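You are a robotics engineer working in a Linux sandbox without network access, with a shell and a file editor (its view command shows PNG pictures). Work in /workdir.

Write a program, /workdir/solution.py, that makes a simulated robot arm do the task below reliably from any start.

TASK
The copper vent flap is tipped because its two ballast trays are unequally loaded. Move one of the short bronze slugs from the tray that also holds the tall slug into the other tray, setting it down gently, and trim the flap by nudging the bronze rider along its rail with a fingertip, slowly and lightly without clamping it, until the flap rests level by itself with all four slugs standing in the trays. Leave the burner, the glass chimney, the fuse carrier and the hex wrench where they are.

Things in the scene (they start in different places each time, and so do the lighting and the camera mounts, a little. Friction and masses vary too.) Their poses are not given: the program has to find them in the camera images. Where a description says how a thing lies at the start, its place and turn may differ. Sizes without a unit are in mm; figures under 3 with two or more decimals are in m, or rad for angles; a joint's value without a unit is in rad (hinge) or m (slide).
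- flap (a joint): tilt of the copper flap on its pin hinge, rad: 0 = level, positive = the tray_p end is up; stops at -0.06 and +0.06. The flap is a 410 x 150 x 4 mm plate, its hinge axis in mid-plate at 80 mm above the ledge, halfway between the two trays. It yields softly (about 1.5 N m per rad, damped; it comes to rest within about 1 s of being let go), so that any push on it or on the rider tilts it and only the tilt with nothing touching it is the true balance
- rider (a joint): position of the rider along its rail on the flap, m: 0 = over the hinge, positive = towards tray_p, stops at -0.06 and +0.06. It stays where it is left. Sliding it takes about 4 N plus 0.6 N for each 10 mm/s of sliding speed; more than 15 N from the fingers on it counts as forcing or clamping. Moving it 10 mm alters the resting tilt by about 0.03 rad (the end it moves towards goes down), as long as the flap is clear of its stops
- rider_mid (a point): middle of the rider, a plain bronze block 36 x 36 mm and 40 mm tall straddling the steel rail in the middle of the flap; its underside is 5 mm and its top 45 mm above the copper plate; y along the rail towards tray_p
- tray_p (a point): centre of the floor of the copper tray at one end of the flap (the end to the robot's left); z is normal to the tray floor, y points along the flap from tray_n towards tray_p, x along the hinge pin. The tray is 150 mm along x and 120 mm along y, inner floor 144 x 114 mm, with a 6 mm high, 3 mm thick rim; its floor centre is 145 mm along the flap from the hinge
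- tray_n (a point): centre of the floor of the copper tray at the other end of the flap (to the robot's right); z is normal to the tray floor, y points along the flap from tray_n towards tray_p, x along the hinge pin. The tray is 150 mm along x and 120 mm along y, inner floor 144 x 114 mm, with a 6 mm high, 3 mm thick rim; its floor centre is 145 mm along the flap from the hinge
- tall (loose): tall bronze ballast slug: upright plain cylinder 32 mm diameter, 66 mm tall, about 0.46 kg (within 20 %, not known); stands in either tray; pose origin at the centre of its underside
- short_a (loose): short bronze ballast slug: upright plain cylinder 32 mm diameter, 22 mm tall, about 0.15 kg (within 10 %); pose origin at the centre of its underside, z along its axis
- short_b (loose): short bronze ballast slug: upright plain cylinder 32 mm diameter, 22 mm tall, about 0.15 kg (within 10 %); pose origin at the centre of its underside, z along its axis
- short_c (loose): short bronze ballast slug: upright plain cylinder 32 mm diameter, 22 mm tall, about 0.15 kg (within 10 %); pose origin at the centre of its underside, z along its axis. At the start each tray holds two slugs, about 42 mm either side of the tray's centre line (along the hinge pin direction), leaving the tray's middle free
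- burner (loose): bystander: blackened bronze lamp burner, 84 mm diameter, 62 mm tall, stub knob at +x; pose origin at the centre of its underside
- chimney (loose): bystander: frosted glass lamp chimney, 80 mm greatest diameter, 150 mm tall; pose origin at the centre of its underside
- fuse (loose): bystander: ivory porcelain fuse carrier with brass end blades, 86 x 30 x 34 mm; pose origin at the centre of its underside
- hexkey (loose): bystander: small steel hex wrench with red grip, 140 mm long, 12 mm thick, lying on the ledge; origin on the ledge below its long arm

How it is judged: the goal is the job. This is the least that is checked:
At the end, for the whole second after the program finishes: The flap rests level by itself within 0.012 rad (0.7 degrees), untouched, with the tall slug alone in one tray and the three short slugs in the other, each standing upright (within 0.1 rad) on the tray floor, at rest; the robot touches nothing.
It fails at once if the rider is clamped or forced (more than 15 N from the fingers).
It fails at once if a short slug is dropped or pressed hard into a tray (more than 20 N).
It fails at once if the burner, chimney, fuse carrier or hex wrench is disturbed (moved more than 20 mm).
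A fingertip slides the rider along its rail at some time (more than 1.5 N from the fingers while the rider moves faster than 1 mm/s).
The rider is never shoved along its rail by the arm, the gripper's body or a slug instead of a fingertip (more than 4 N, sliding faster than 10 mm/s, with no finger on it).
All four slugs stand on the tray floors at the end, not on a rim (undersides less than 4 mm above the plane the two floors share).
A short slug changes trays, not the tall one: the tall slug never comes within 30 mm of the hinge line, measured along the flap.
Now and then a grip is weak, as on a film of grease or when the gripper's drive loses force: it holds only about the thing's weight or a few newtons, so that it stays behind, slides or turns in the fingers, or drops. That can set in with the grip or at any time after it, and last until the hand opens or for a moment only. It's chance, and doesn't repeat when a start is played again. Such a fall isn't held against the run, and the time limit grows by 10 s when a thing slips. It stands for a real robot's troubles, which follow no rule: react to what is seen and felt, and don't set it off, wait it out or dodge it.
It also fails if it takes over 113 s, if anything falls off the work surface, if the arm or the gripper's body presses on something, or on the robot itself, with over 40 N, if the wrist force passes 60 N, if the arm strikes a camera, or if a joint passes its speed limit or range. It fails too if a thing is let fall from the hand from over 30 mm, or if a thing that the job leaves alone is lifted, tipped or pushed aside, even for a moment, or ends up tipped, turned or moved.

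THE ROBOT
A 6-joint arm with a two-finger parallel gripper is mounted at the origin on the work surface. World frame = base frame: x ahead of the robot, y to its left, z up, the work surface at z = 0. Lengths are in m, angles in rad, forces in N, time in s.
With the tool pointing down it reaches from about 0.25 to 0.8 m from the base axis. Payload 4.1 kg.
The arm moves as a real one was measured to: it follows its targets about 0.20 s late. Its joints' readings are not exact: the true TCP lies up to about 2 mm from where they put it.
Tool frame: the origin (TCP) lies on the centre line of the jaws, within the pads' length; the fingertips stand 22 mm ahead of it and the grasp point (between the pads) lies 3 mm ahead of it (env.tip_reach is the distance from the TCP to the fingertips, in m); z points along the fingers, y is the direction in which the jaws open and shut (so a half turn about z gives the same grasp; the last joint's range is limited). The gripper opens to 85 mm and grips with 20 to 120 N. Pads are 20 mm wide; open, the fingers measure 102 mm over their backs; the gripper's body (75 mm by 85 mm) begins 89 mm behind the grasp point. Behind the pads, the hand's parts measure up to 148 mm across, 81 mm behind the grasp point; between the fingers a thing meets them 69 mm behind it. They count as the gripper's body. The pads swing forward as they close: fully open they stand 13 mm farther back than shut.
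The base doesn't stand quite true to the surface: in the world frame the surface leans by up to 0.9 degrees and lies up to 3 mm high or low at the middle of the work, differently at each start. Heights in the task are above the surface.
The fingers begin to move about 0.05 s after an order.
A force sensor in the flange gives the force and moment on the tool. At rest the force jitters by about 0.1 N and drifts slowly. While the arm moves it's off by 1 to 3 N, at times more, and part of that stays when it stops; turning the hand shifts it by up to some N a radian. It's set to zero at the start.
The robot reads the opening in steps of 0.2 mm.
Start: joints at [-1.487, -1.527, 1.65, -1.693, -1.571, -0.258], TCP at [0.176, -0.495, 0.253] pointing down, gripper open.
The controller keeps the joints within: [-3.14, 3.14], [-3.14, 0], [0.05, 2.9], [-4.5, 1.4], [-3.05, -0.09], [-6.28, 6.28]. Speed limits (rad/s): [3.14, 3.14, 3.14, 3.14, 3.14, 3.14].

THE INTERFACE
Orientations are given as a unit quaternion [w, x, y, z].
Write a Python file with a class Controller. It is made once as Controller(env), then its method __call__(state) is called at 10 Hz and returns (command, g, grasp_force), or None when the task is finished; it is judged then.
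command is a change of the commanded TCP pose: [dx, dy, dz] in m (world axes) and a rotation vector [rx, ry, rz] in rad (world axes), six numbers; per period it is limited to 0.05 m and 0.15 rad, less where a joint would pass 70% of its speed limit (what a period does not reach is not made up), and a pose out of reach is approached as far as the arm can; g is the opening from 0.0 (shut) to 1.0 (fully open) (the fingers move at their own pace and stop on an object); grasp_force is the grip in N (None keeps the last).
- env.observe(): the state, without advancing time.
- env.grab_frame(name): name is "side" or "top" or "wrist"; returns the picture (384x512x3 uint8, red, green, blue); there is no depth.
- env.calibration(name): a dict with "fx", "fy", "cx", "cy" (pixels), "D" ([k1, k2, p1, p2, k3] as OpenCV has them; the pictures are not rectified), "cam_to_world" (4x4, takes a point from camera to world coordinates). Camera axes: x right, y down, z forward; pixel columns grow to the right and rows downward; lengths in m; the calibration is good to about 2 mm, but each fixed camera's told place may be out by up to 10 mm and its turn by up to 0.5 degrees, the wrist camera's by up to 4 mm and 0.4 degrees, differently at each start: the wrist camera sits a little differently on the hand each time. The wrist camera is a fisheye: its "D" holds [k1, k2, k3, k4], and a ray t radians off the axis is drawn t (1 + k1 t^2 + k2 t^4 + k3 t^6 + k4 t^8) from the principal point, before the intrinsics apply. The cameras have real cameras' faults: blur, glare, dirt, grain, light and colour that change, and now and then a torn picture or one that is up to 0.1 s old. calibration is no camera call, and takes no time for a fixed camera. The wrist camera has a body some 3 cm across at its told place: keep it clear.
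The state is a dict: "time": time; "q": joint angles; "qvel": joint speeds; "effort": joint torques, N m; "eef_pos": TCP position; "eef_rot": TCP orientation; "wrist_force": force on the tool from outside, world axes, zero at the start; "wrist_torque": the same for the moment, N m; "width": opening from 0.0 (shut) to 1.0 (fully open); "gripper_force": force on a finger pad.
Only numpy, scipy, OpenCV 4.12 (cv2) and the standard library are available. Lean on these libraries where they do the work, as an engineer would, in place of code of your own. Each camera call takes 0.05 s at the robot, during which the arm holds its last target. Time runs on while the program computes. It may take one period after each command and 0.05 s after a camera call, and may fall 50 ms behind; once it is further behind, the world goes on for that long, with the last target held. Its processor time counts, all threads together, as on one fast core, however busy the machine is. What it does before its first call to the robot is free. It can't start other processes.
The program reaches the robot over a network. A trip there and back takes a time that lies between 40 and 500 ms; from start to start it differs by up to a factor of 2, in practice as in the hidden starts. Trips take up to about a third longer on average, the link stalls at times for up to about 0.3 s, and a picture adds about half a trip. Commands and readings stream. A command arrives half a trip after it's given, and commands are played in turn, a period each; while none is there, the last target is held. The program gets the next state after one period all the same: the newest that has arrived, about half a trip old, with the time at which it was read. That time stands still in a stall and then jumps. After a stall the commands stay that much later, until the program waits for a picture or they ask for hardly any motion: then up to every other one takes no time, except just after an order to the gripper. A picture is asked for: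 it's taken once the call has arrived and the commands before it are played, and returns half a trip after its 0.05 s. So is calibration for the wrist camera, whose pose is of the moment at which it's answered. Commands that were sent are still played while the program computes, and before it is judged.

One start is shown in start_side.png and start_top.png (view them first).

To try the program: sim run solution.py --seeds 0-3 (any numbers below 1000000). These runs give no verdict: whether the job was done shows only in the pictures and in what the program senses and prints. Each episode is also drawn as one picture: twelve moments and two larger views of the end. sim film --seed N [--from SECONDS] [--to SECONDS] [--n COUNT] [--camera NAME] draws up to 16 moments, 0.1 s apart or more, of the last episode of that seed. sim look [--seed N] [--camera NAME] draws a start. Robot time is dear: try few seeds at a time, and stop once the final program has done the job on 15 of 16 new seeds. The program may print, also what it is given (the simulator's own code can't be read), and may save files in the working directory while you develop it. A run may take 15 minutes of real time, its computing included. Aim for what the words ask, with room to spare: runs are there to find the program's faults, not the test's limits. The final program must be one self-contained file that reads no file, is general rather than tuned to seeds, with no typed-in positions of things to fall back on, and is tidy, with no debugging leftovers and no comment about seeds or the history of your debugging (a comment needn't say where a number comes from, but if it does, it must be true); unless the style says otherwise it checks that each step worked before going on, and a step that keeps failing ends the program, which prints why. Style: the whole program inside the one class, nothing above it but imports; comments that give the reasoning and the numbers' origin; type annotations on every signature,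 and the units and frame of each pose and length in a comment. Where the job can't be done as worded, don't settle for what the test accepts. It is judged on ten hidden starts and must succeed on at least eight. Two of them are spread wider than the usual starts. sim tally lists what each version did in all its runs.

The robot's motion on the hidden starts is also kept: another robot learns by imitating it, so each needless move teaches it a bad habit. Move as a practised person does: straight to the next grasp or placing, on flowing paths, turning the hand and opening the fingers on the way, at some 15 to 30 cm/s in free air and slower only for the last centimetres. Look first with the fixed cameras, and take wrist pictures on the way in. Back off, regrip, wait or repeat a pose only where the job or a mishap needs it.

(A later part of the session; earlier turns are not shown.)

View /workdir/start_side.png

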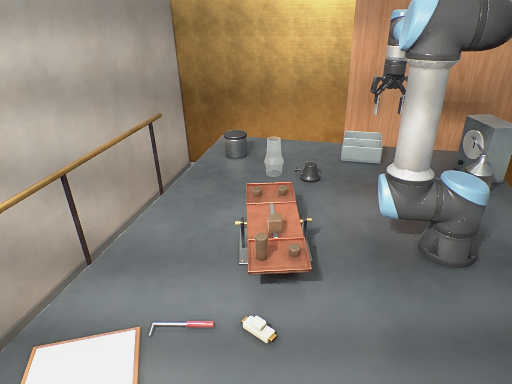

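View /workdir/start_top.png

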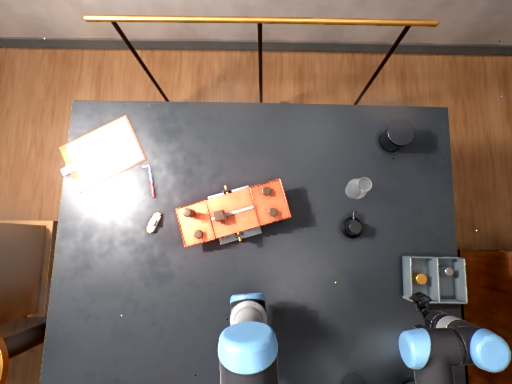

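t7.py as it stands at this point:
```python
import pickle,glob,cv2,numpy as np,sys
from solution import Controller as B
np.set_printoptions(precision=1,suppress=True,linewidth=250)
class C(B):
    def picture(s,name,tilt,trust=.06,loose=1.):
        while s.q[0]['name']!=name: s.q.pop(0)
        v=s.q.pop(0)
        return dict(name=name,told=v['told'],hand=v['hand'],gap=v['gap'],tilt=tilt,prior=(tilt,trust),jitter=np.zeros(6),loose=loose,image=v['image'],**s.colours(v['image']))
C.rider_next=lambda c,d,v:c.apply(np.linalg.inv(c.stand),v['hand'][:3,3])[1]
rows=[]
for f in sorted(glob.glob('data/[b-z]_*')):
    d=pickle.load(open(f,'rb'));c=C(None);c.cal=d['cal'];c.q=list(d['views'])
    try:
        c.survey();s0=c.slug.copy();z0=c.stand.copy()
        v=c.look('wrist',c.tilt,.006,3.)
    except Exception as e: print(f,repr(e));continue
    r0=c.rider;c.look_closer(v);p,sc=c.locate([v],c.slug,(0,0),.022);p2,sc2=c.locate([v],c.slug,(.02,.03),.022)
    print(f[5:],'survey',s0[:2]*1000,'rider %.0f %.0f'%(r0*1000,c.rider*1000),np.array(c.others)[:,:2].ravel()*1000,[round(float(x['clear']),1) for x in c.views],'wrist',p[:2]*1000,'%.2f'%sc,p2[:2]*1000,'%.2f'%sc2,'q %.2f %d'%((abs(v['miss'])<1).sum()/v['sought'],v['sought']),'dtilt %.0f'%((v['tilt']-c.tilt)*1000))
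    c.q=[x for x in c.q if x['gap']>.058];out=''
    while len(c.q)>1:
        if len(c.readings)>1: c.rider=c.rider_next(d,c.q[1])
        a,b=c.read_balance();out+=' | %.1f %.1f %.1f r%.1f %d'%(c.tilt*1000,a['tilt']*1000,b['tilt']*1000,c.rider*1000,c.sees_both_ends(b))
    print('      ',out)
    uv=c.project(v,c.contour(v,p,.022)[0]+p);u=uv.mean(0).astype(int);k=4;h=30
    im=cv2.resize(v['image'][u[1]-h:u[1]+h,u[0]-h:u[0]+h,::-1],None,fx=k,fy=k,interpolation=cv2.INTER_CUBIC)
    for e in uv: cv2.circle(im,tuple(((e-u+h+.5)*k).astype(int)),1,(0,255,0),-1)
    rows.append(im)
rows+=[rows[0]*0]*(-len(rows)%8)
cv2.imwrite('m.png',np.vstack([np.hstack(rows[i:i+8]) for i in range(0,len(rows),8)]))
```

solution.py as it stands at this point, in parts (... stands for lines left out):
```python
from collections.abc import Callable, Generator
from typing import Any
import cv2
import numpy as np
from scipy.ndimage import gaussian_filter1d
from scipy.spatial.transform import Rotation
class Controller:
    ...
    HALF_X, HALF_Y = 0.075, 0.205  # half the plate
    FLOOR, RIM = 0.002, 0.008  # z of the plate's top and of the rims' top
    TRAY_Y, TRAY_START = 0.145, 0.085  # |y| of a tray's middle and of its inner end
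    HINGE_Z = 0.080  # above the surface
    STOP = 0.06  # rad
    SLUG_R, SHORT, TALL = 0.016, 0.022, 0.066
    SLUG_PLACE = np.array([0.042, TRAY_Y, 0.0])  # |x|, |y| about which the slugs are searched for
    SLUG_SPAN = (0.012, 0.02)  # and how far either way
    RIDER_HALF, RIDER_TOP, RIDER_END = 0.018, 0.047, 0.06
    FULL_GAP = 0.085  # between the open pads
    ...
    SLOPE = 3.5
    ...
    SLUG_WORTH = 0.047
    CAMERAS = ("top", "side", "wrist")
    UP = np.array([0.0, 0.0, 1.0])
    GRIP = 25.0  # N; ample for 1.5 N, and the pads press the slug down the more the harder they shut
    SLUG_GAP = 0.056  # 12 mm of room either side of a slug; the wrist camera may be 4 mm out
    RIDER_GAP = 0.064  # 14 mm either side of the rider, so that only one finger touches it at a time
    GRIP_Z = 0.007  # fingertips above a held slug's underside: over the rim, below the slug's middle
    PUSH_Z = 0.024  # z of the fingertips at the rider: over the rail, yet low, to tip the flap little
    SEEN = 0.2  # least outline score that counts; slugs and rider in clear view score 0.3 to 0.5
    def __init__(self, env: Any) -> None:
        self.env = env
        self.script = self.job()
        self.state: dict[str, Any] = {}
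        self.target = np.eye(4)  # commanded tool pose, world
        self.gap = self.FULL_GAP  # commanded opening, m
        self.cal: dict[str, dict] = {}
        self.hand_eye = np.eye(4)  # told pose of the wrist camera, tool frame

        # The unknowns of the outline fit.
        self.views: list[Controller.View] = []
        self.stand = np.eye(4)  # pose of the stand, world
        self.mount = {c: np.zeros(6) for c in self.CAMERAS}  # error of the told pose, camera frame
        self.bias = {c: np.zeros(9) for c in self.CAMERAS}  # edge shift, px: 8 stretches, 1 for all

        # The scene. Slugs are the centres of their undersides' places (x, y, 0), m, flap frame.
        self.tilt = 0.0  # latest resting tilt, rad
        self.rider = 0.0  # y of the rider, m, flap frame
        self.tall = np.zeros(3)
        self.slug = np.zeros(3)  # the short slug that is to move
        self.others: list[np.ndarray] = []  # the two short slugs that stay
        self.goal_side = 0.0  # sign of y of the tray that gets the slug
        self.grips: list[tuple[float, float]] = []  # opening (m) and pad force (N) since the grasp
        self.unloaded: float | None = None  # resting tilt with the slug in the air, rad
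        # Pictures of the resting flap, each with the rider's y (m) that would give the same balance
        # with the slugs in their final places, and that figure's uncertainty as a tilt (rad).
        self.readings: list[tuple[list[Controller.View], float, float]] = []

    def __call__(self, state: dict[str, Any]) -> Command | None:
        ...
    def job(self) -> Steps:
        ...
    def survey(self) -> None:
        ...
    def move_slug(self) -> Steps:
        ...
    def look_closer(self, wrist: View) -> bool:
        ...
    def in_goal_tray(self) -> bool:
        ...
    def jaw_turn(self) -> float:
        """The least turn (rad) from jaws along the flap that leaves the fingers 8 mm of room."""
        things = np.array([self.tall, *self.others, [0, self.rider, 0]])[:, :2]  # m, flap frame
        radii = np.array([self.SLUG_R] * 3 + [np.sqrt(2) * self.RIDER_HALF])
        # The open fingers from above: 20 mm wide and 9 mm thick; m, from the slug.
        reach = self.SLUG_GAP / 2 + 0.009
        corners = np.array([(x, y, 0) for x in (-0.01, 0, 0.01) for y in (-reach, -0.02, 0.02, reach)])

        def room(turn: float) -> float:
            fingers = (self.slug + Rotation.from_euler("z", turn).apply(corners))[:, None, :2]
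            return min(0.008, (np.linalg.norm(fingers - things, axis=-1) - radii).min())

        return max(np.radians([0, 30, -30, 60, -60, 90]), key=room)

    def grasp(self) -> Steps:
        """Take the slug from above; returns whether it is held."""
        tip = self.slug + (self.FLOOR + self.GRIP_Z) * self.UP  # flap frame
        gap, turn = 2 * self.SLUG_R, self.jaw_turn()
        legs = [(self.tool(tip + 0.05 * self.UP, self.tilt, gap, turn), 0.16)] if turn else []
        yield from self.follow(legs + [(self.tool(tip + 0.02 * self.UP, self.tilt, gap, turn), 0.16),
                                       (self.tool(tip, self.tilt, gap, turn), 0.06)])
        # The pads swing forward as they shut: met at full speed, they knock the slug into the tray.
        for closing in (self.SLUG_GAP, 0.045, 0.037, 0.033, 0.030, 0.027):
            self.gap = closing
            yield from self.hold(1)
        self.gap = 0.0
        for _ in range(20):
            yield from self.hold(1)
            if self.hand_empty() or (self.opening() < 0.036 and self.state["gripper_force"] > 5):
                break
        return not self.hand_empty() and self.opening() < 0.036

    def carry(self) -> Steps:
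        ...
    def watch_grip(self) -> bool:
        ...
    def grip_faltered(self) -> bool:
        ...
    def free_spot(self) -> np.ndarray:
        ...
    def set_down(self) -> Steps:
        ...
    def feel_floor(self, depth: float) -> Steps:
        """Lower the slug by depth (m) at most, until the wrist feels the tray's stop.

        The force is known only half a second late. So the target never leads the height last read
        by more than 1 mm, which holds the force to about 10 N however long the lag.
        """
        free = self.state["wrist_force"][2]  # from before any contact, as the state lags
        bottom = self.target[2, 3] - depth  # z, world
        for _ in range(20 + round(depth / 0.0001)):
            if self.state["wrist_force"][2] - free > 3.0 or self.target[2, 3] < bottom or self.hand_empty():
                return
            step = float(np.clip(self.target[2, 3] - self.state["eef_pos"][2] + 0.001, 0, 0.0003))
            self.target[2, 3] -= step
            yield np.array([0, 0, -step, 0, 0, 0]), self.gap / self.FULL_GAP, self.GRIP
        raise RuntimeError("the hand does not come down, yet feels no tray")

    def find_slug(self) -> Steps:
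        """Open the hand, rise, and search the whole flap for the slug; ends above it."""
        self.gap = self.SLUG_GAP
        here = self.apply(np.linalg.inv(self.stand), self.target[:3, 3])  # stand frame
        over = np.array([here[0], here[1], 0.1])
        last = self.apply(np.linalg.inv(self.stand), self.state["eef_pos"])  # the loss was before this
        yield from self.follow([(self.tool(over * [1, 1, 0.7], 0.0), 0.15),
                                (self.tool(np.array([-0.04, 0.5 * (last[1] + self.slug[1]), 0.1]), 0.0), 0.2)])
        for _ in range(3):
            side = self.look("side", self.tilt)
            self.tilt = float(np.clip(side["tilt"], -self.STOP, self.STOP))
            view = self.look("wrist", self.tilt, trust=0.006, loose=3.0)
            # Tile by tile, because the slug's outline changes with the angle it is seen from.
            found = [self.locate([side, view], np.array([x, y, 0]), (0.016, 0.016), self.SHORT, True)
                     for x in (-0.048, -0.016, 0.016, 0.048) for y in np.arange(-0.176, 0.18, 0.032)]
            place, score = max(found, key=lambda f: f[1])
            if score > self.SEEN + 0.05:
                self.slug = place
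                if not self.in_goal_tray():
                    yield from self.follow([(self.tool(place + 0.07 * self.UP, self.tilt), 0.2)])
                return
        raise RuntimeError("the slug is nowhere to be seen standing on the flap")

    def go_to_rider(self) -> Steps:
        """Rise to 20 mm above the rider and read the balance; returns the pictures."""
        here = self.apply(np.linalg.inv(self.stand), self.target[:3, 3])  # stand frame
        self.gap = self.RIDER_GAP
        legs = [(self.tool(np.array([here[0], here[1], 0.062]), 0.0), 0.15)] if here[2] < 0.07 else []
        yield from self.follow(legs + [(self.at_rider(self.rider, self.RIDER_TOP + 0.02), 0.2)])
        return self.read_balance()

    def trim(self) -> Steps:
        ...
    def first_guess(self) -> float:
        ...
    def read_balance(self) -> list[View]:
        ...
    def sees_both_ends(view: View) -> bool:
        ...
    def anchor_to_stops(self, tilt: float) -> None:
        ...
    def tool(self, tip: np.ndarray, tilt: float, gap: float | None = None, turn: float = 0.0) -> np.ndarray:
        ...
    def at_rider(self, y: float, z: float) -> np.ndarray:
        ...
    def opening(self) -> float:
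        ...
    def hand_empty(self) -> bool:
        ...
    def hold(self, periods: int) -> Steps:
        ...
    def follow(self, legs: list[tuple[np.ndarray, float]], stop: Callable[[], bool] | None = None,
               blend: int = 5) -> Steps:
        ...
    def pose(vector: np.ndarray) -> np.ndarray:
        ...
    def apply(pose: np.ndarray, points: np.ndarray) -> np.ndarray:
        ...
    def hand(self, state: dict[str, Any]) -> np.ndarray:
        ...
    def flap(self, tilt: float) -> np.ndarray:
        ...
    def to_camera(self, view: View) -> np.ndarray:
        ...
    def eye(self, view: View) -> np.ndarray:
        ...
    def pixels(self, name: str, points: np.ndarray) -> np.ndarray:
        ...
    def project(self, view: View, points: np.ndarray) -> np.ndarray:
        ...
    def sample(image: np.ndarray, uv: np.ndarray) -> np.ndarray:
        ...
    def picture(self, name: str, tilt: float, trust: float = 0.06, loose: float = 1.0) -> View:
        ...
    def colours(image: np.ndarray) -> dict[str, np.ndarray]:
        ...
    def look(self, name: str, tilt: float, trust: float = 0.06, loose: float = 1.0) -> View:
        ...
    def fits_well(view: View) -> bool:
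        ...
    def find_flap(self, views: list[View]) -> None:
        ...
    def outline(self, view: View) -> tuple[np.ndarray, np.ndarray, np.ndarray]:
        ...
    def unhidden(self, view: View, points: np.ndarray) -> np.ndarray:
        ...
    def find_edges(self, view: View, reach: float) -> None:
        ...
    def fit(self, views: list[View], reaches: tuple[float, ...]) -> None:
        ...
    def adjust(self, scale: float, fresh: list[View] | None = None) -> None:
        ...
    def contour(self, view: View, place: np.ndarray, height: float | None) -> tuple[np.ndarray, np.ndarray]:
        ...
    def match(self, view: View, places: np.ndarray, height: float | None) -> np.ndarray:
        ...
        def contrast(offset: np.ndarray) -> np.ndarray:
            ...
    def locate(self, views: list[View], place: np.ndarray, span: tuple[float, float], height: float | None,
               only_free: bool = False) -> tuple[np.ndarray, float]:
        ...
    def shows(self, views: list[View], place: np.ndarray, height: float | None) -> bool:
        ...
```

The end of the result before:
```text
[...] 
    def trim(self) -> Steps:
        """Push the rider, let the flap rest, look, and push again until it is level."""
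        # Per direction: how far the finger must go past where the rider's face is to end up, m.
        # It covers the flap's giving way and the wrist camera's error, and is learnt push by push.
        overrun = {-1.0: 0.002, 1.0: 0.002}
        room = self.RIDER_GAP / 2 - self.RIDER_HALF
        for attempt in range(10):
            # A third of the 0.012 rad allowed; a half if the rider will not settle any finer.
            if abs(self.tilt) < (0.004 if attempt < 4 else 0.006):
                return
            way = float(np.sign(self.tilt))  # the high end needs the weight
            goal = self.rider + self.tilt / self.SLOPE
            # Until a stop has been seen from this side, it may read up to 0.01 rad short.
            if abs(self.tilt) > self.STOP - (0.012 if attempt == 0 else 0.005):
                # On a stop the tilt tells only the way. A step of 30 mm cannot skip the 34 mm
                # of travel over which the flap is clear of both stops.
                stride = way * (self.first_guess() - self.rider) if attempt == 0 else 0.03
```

```bash
cd /workdir; python3 - <<'E'
s=open('/workdir/solution.py').read()
def rep(a,b):
    global s
    assert s.count(a)==1,(s.count(a),a); s=s.replace(a,b)
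rep("# The scene. Slugs are the centres of their undersides' places (x, y, 0), m, flap frame.","# The scene. A slug's place is (x, y, 0) of its axis, m, flap frame.")
rep('''        for _ in range(20):
            yield from self.hold(1)
            if self.hand_empty() or (self.opening() < 0.036 and self.state["gripper_force"] > 5):
                break
''','''        for period in range(20):
            yield from self.hold(1)
            shut = self.state["gripper_force"] > 5 or period > 6  # by then the state shows the closing
            if self.hand_empty() or (shut and self.opening() < 0.036):
                break
''')
rep("for _ in range(20 + round(depth / 0.0001)):","for _ in range(20 + round(depth / 0.00005)):  # it takes about a period per 0.2 mm")
rep('''        over = np.array([here[0], here[1], 0.1])
        last = self.apply(np.linalg.inv(self.stand), self.state["eef_pos"])  # the loss was before this
        yield from self.follow([(self.tool(over * [1, 1, 0.7], 0.0), 0.15),
                                (self.tool(np.array([-0.04, 0.5 * (last[1] + self.slug[1]), 0.1]), 0.0), 0.2)])
''','''        # Look from midway between where the slug stood and where the hand was when it was missed.
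        missed = self.apply(np.linalg.inv(self.stand), self.state["eef_pos"])  # stand frame
        lookout = np.array([-0.04, (missed[1] + self.slug[1]) / 2, 0.1])  # the camera is at x = +0.04
        yield from self.follow([(self.tool(np.array([here[0], here[1], 0.07]), 0.0), 0.15),
                                (self.tool(lookout, 0.0), 0.2)])
''')
rep('''        def room(turn: float) -> float:
''','''        def room(turn: float) -> float:
            """The fingers' distance (m) from the nearest thing; beyond 8 mm all turns are as good."""
''')
rep('''        """Rise to 20 mm above the rider''','''        """Move to 20 mm above the rider''')
open('/workdir/solution.py','w').write(s)
E
python3 -m pyflakes solution.py 2>/dev/null; sim run solution.py --seeds 100-107 | grep -v drawn;  sim run solution.py --seeds 108-115 | grep -v drawn
```

```text
seed 100: ran (27.32 s, 0.28 s of it while the program computed)
  peaks (forces smoothed over 0.04 s; joint_speed as a share of its limit): {'wrist_N': 8.48, 'joint_speed': 0.2}
  printed:
    Done: the flap rests at -0.0009 rad.
seed 101: ran (25.53 s, 0.28 s of it while the program computed)
  peaks (forces smoothed over 0.04 s; joint_speed as a share of its limit): {'wrist_N': 8.36, 'joint_speed': 0.18}
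  printed:
    Done: the flap rests at -0.0024 rad.
seed 102: ran (28.72 s, 0.28 s of it while the program computed)
  peaks (forces smoothed over 0.04 s; joint_speed as a share of its limit): {'wrist_N': 8.0, 'joint_speed': 0.24}
  printed:
    Done: the flap rests at +0.0004 rad.
seed 103: ran (24.95 s, 0.28 s of it while the program computed)
  peaks (forces smoothed over 0.04 s; joint_speed as a share of its limit): {'wrist_N': 7.99, 'joint_speed': 0.31}
  printed:
    Done: the flap rests at +0.0009 rad.
seed 104: ran (22.19 s, 0.21 s of it while the program computed)
  peaks (forces smoothed over 0.04 s; joint_speed as a share of its limit): {'wrist_N': 8.0, 'joint_speed': 0.18}
  printed:
    Done: the flap rests at +0.0001 rad.
seed 105: ran (26.19 s, 0.23 s of it while the program computed)
  peaks (forces smoothed over 0.04 s; joint_speed as a share of its limit): {'wrist_N': 8.04, 'joint_speed': 0.28}
  printed:
    Done: the flap rests at +0.0036 rad.
seed 106: ran (23.18 s, 0.23 s of it while the program computed)
  peaks (forces smoothed over 0.04 s; joint_speed as a share of its limit): {'wrist_N': 8.46, 'joint_speed': 0.17}
  printed:
    Done: the flap rests at -0.0038 rad.
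seed 107: ran (22.8 s, 0.23 s of it while the program computed)
  peaks (forces smoothed over 0.04 s; joint_speed as a share of its limit): {'wrist_N': 7.84, 'joint_speed': 0.18}
  printed:
    Done: the flap rests at -0.0024 rad.
8 run
seed 108: ran (28.88 s, 0.33 s of it while the program computed)
  peaks (forces smoothed over 0.04 s; joint_speed as a share of its limit): {'wrist_N': 7.98, 'joint_speed': 0.21}
  printed:
    Done: the flap rests at +0.0020 rad.
seed 109: ran (24.74 s, 0.28 s of it while the program computed)
  peaks (forces smoothed over 0.04 s; joint_speed as a share of its limit): {'wrist_N': 8.02, 'joint_speed': 0.22}
  printed:
    Done: the flap rests at +0.0027 rad.
seed 110: ran (25.05 s, 0.23 s of it while the program computed)
  peaks (forces smoothed over 0.04 s; joint_speed as a share of its limit): {'wrist_N': 8.77, 'joint_speed': 0.2}
  printed:
    Done: the flap rests at -0.0015 rad.
seed 111: ran (24.71 s, 0.22 s of it while the program computed)
  peaks (forces smoothed over 0.04 s; joint_speed as a share of its limit): {'wrist_N': 9.47, 'joint_speed': 0.18}
  printed:
    Done: the flap rests at -0.0020 rad.
seed 112: ran (31.79 s, 0.27 s of it while the program computed)
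  peaks (forces smoothed over 0.04 s; joint_speed as a share of its limit): {'wrist_N': 8.18, 'joint_speed': 0.22}
  printed:
    Done: the flap rests at +0.0003 rad.
seed 113: ran (31.5 s, 0.28 s of it while the program computed)
  peaks (forces smoothed over 0.04 s; joint_speed as a share of its limit): {'wrist_N': 8.98, 'joint_speed': 0.23}
  printed:
    Done: the flap rests at +0.0008 rad.
seed 114: ran (30.71 s, 0.26 s of it while the program computed)
  peaks (forces smoothed over 0.04 s; joint_speed as a share of its limit): {'wrist_N': 8.82, 'joint_speed': 0.25}
  printed:
    Done: the flap rests at -0.0001 rad.
seed 115: ran (22.85 s, 0.22 s of it while the program computed)
  peaks (forces smoothed over 0.04 s; joint_speed as a share of its limit): {'wrist_N': 8.29, 'joint_speed': 0.17}
  printed:
    Done: the flap rests at -0.0039 rad.
8 run
```

```bash
cd /workdir; python3 -c "
import cv2,glob,numpy as np
T=[]
for s in range(100,116):
    im=cv2.imread(sorted(glob.glob(f'pics/film_*_{s}.png'))[-1]); a=cv2.resize(im[800:1010,130:470],(480,296)); cv2.putText(a,str(s),(5,20),0,.7,(0,255,255),2); T.append(a)
cv2.imwrite('m.png',np.vstack([np.hstack(T[4*i:4*i+4]) for i in range(4)]))"; sim tally; grep -n -i -E "seed|debug|pickle|open\(" solution.py; python3 - <<'E'
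import ast
t=ast.parse(open('/workdir/solution.py').read());print([type(n).__name__ for n in t.body])
print([f.name for f in ast.walk(t) if isinstance(f,ast.FunctionDef) and (f.returns is None or any(a.annotation is None and a.arg!='self' for a in f.args.args))])
E
ls pics | grep _112
```

View /workdir/m.png

```text
version 1, grab.py: 12 runs, on seeds 0-11; peak wrist force 0 N, highest fall 0 mm, largest shift of a thing to be left alone 0 mm
version 2, fly.py: 3 runs, on seeds 0-2; peak wrist force 64 N, highest fall 3 mm, largest shift of a thing to be left alone 0 mm
version 3, fly.py: 5 runs, on seeds 0-4; peak wrist force 1 N, highest fall 0 mm, largest shift of a thing to be left alone 0 mm
version 4, run_dev.py: 2 runs, on seeds 4-5; peak wrist force 8 N, highest fall 0 mm, largest shift of a thing to be left alone 0 mm
version 5, run_dev.py: 6 runs, on seeds 6-11; peak wrist force 9 N, highest fall 0 mm, largest shift of a thing to be left alone 0 mm
version 6, run_dev.py: 6 runs, on seeds 12-17; peak wrist force 9 N, highest fall 14 mm, largest shift of a thing to be left alone 0 mm
version 7, run_dev.py: 10 runs, on seeds 18-27; peak wrist force 9 N, highest fall 0 mm, largest shift of a thing to be left alone 0 mm
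version 8, run_dev.py: 8 runs, on seeds 18,23-24,28-32; peak wrist force 19 N, highest fall 0 mm, largest shift of a thing to be left alone 0 mm
version 9, run_dev.py: 2 runs, on seeds 24-25; peak wrist force 8 N, highest fall 0 mm, largest shift of a thing to be left alone 0 mm
version 10, solution.py as it stands: 16 runs, on seeds 100-115; peak wrist force 10 N, highest fall 0 mm, largest shift of a thing to be left alone 0 mm
['ImportFrom', 'ImportFrom', 'Import', 'Import', 'ImportFrom', 'ImportFrom', 'ClassDef']
[]
film_70_112.png
```

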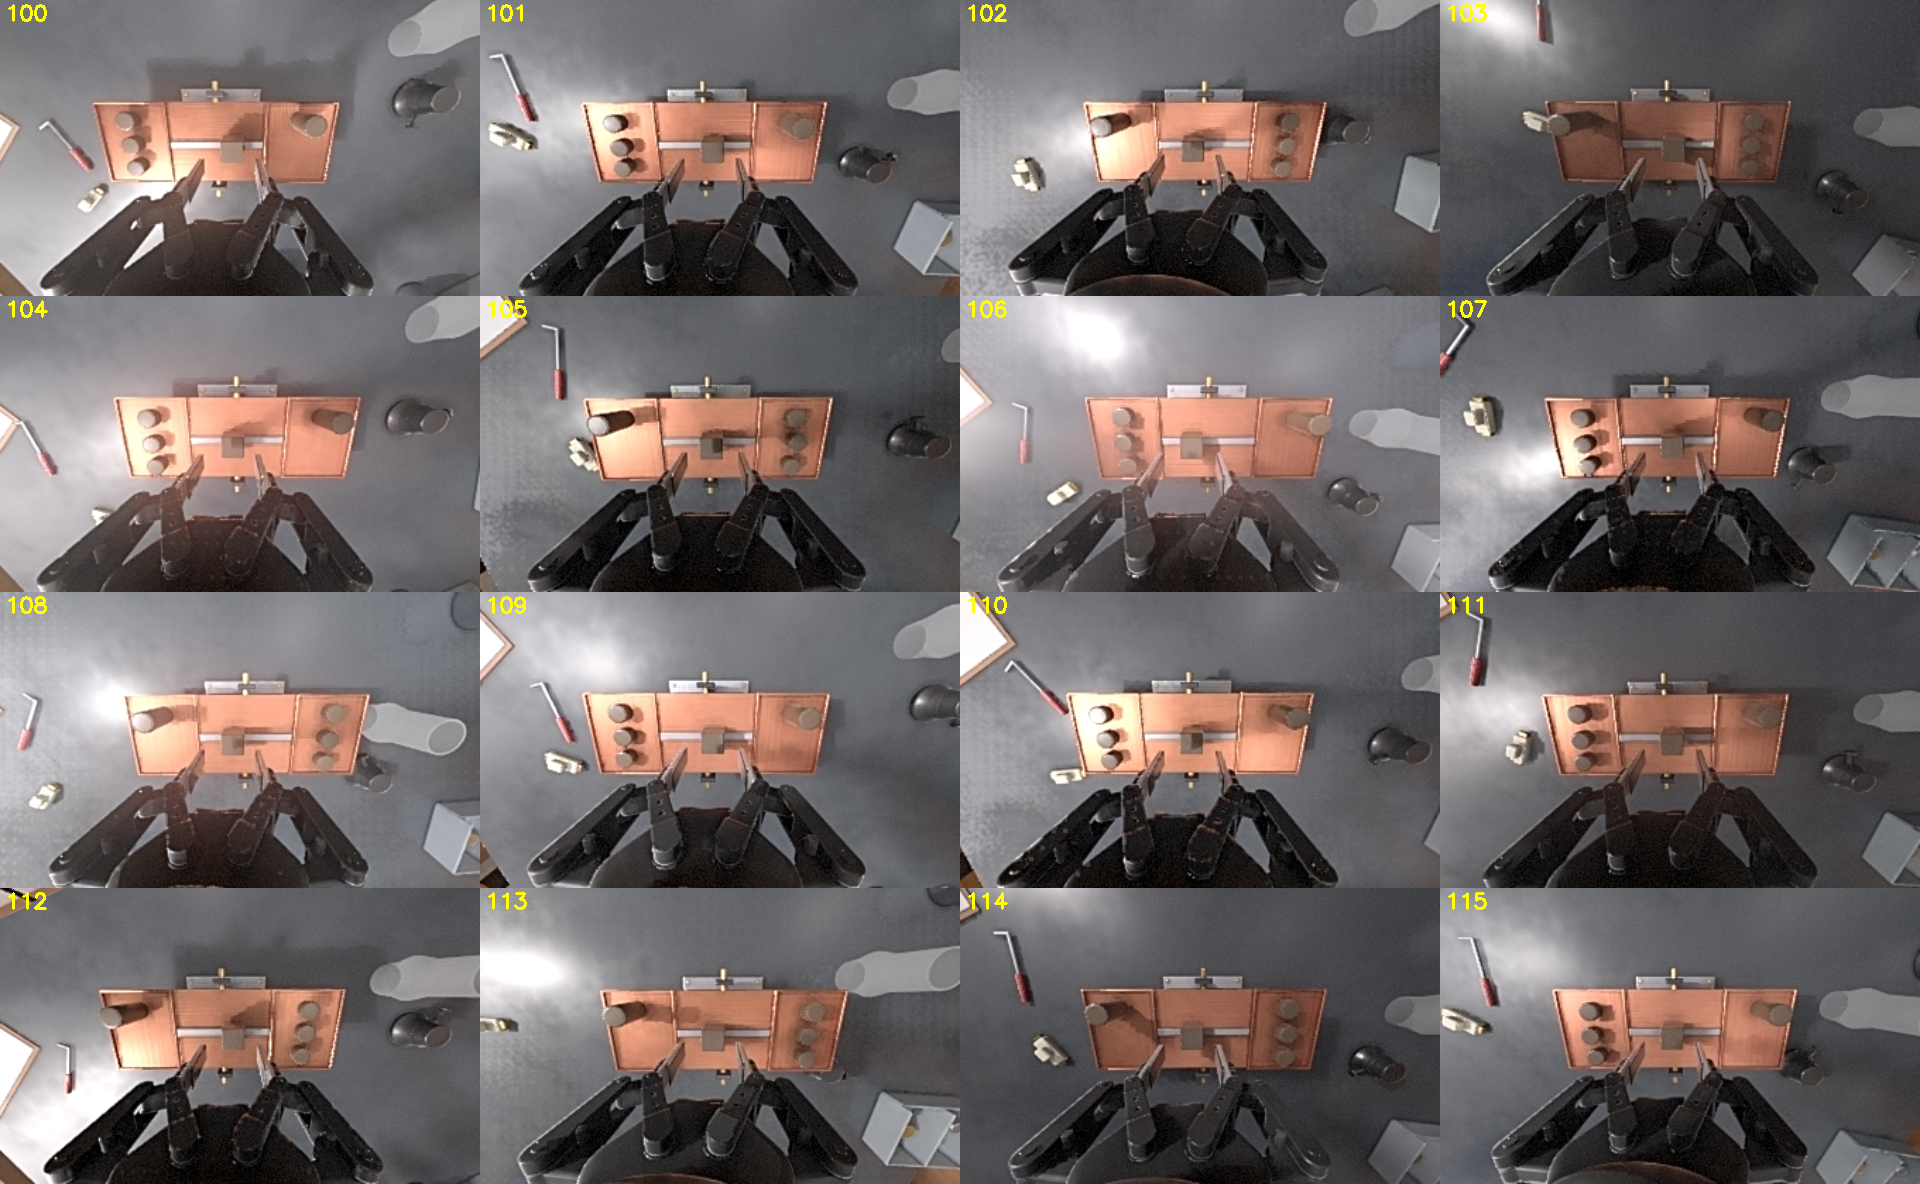

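```bash
cd /workdir; cat > t9.py <<'E'
exec(open('t7.py').read().split('C.rider_next')[0])
import types
for f in sorted(glob.glob('data/c_*'))+['data/d_40.61_-2.73.pk']:
    d=pickle.load(open(f,'rb'));c=C(types.SimpleNamespace(tip_reach=.022));c.cal=d['cal'];c.q=list(d['views'])
    c.survey();c.look_closer(c.look('wrist',c.tilt,.006,3.));c.q=[v for v in c.q if v['gap']>.05]
    c.state=d['states'][60];c.target=c.hand(c.state);n=len(list(c.find_slug()));print(f,n,c.slug[:2]*1000,c.in_goal_tray(),np.degrees(c.jaw_turn()))
E
python3 t9.py; sim tally | tail -1
```

```text
data/c_38.64_0.35.pk 22 [-45. -12.] False 0.0
data/c_38.74_-2.33.pk 17 [-39.3 152.7] False 0.0
data/c_39.19_-2.75.pk 19 [-46.   67.3] False 0.0
data/c_40.31_-0.24.pk 16 [-38.7 144.3] False 0.0
data/c_41.27_-1.38.pk 17 [-44.3 147.7] False 0.0
data/c_42.62_-1.90.pk 27 [ -39.  -100.3] False 59.99999999999999
data/d_40.61_-2.73.pk 16 [-39.7 146.3] False 0.0
version 10, solution.py as it stands: 16 runs, on seeds 100-115; peak wrist force 10 N, highest fall 0 mm, largest shift of a thing to be left alone 0 mm
```

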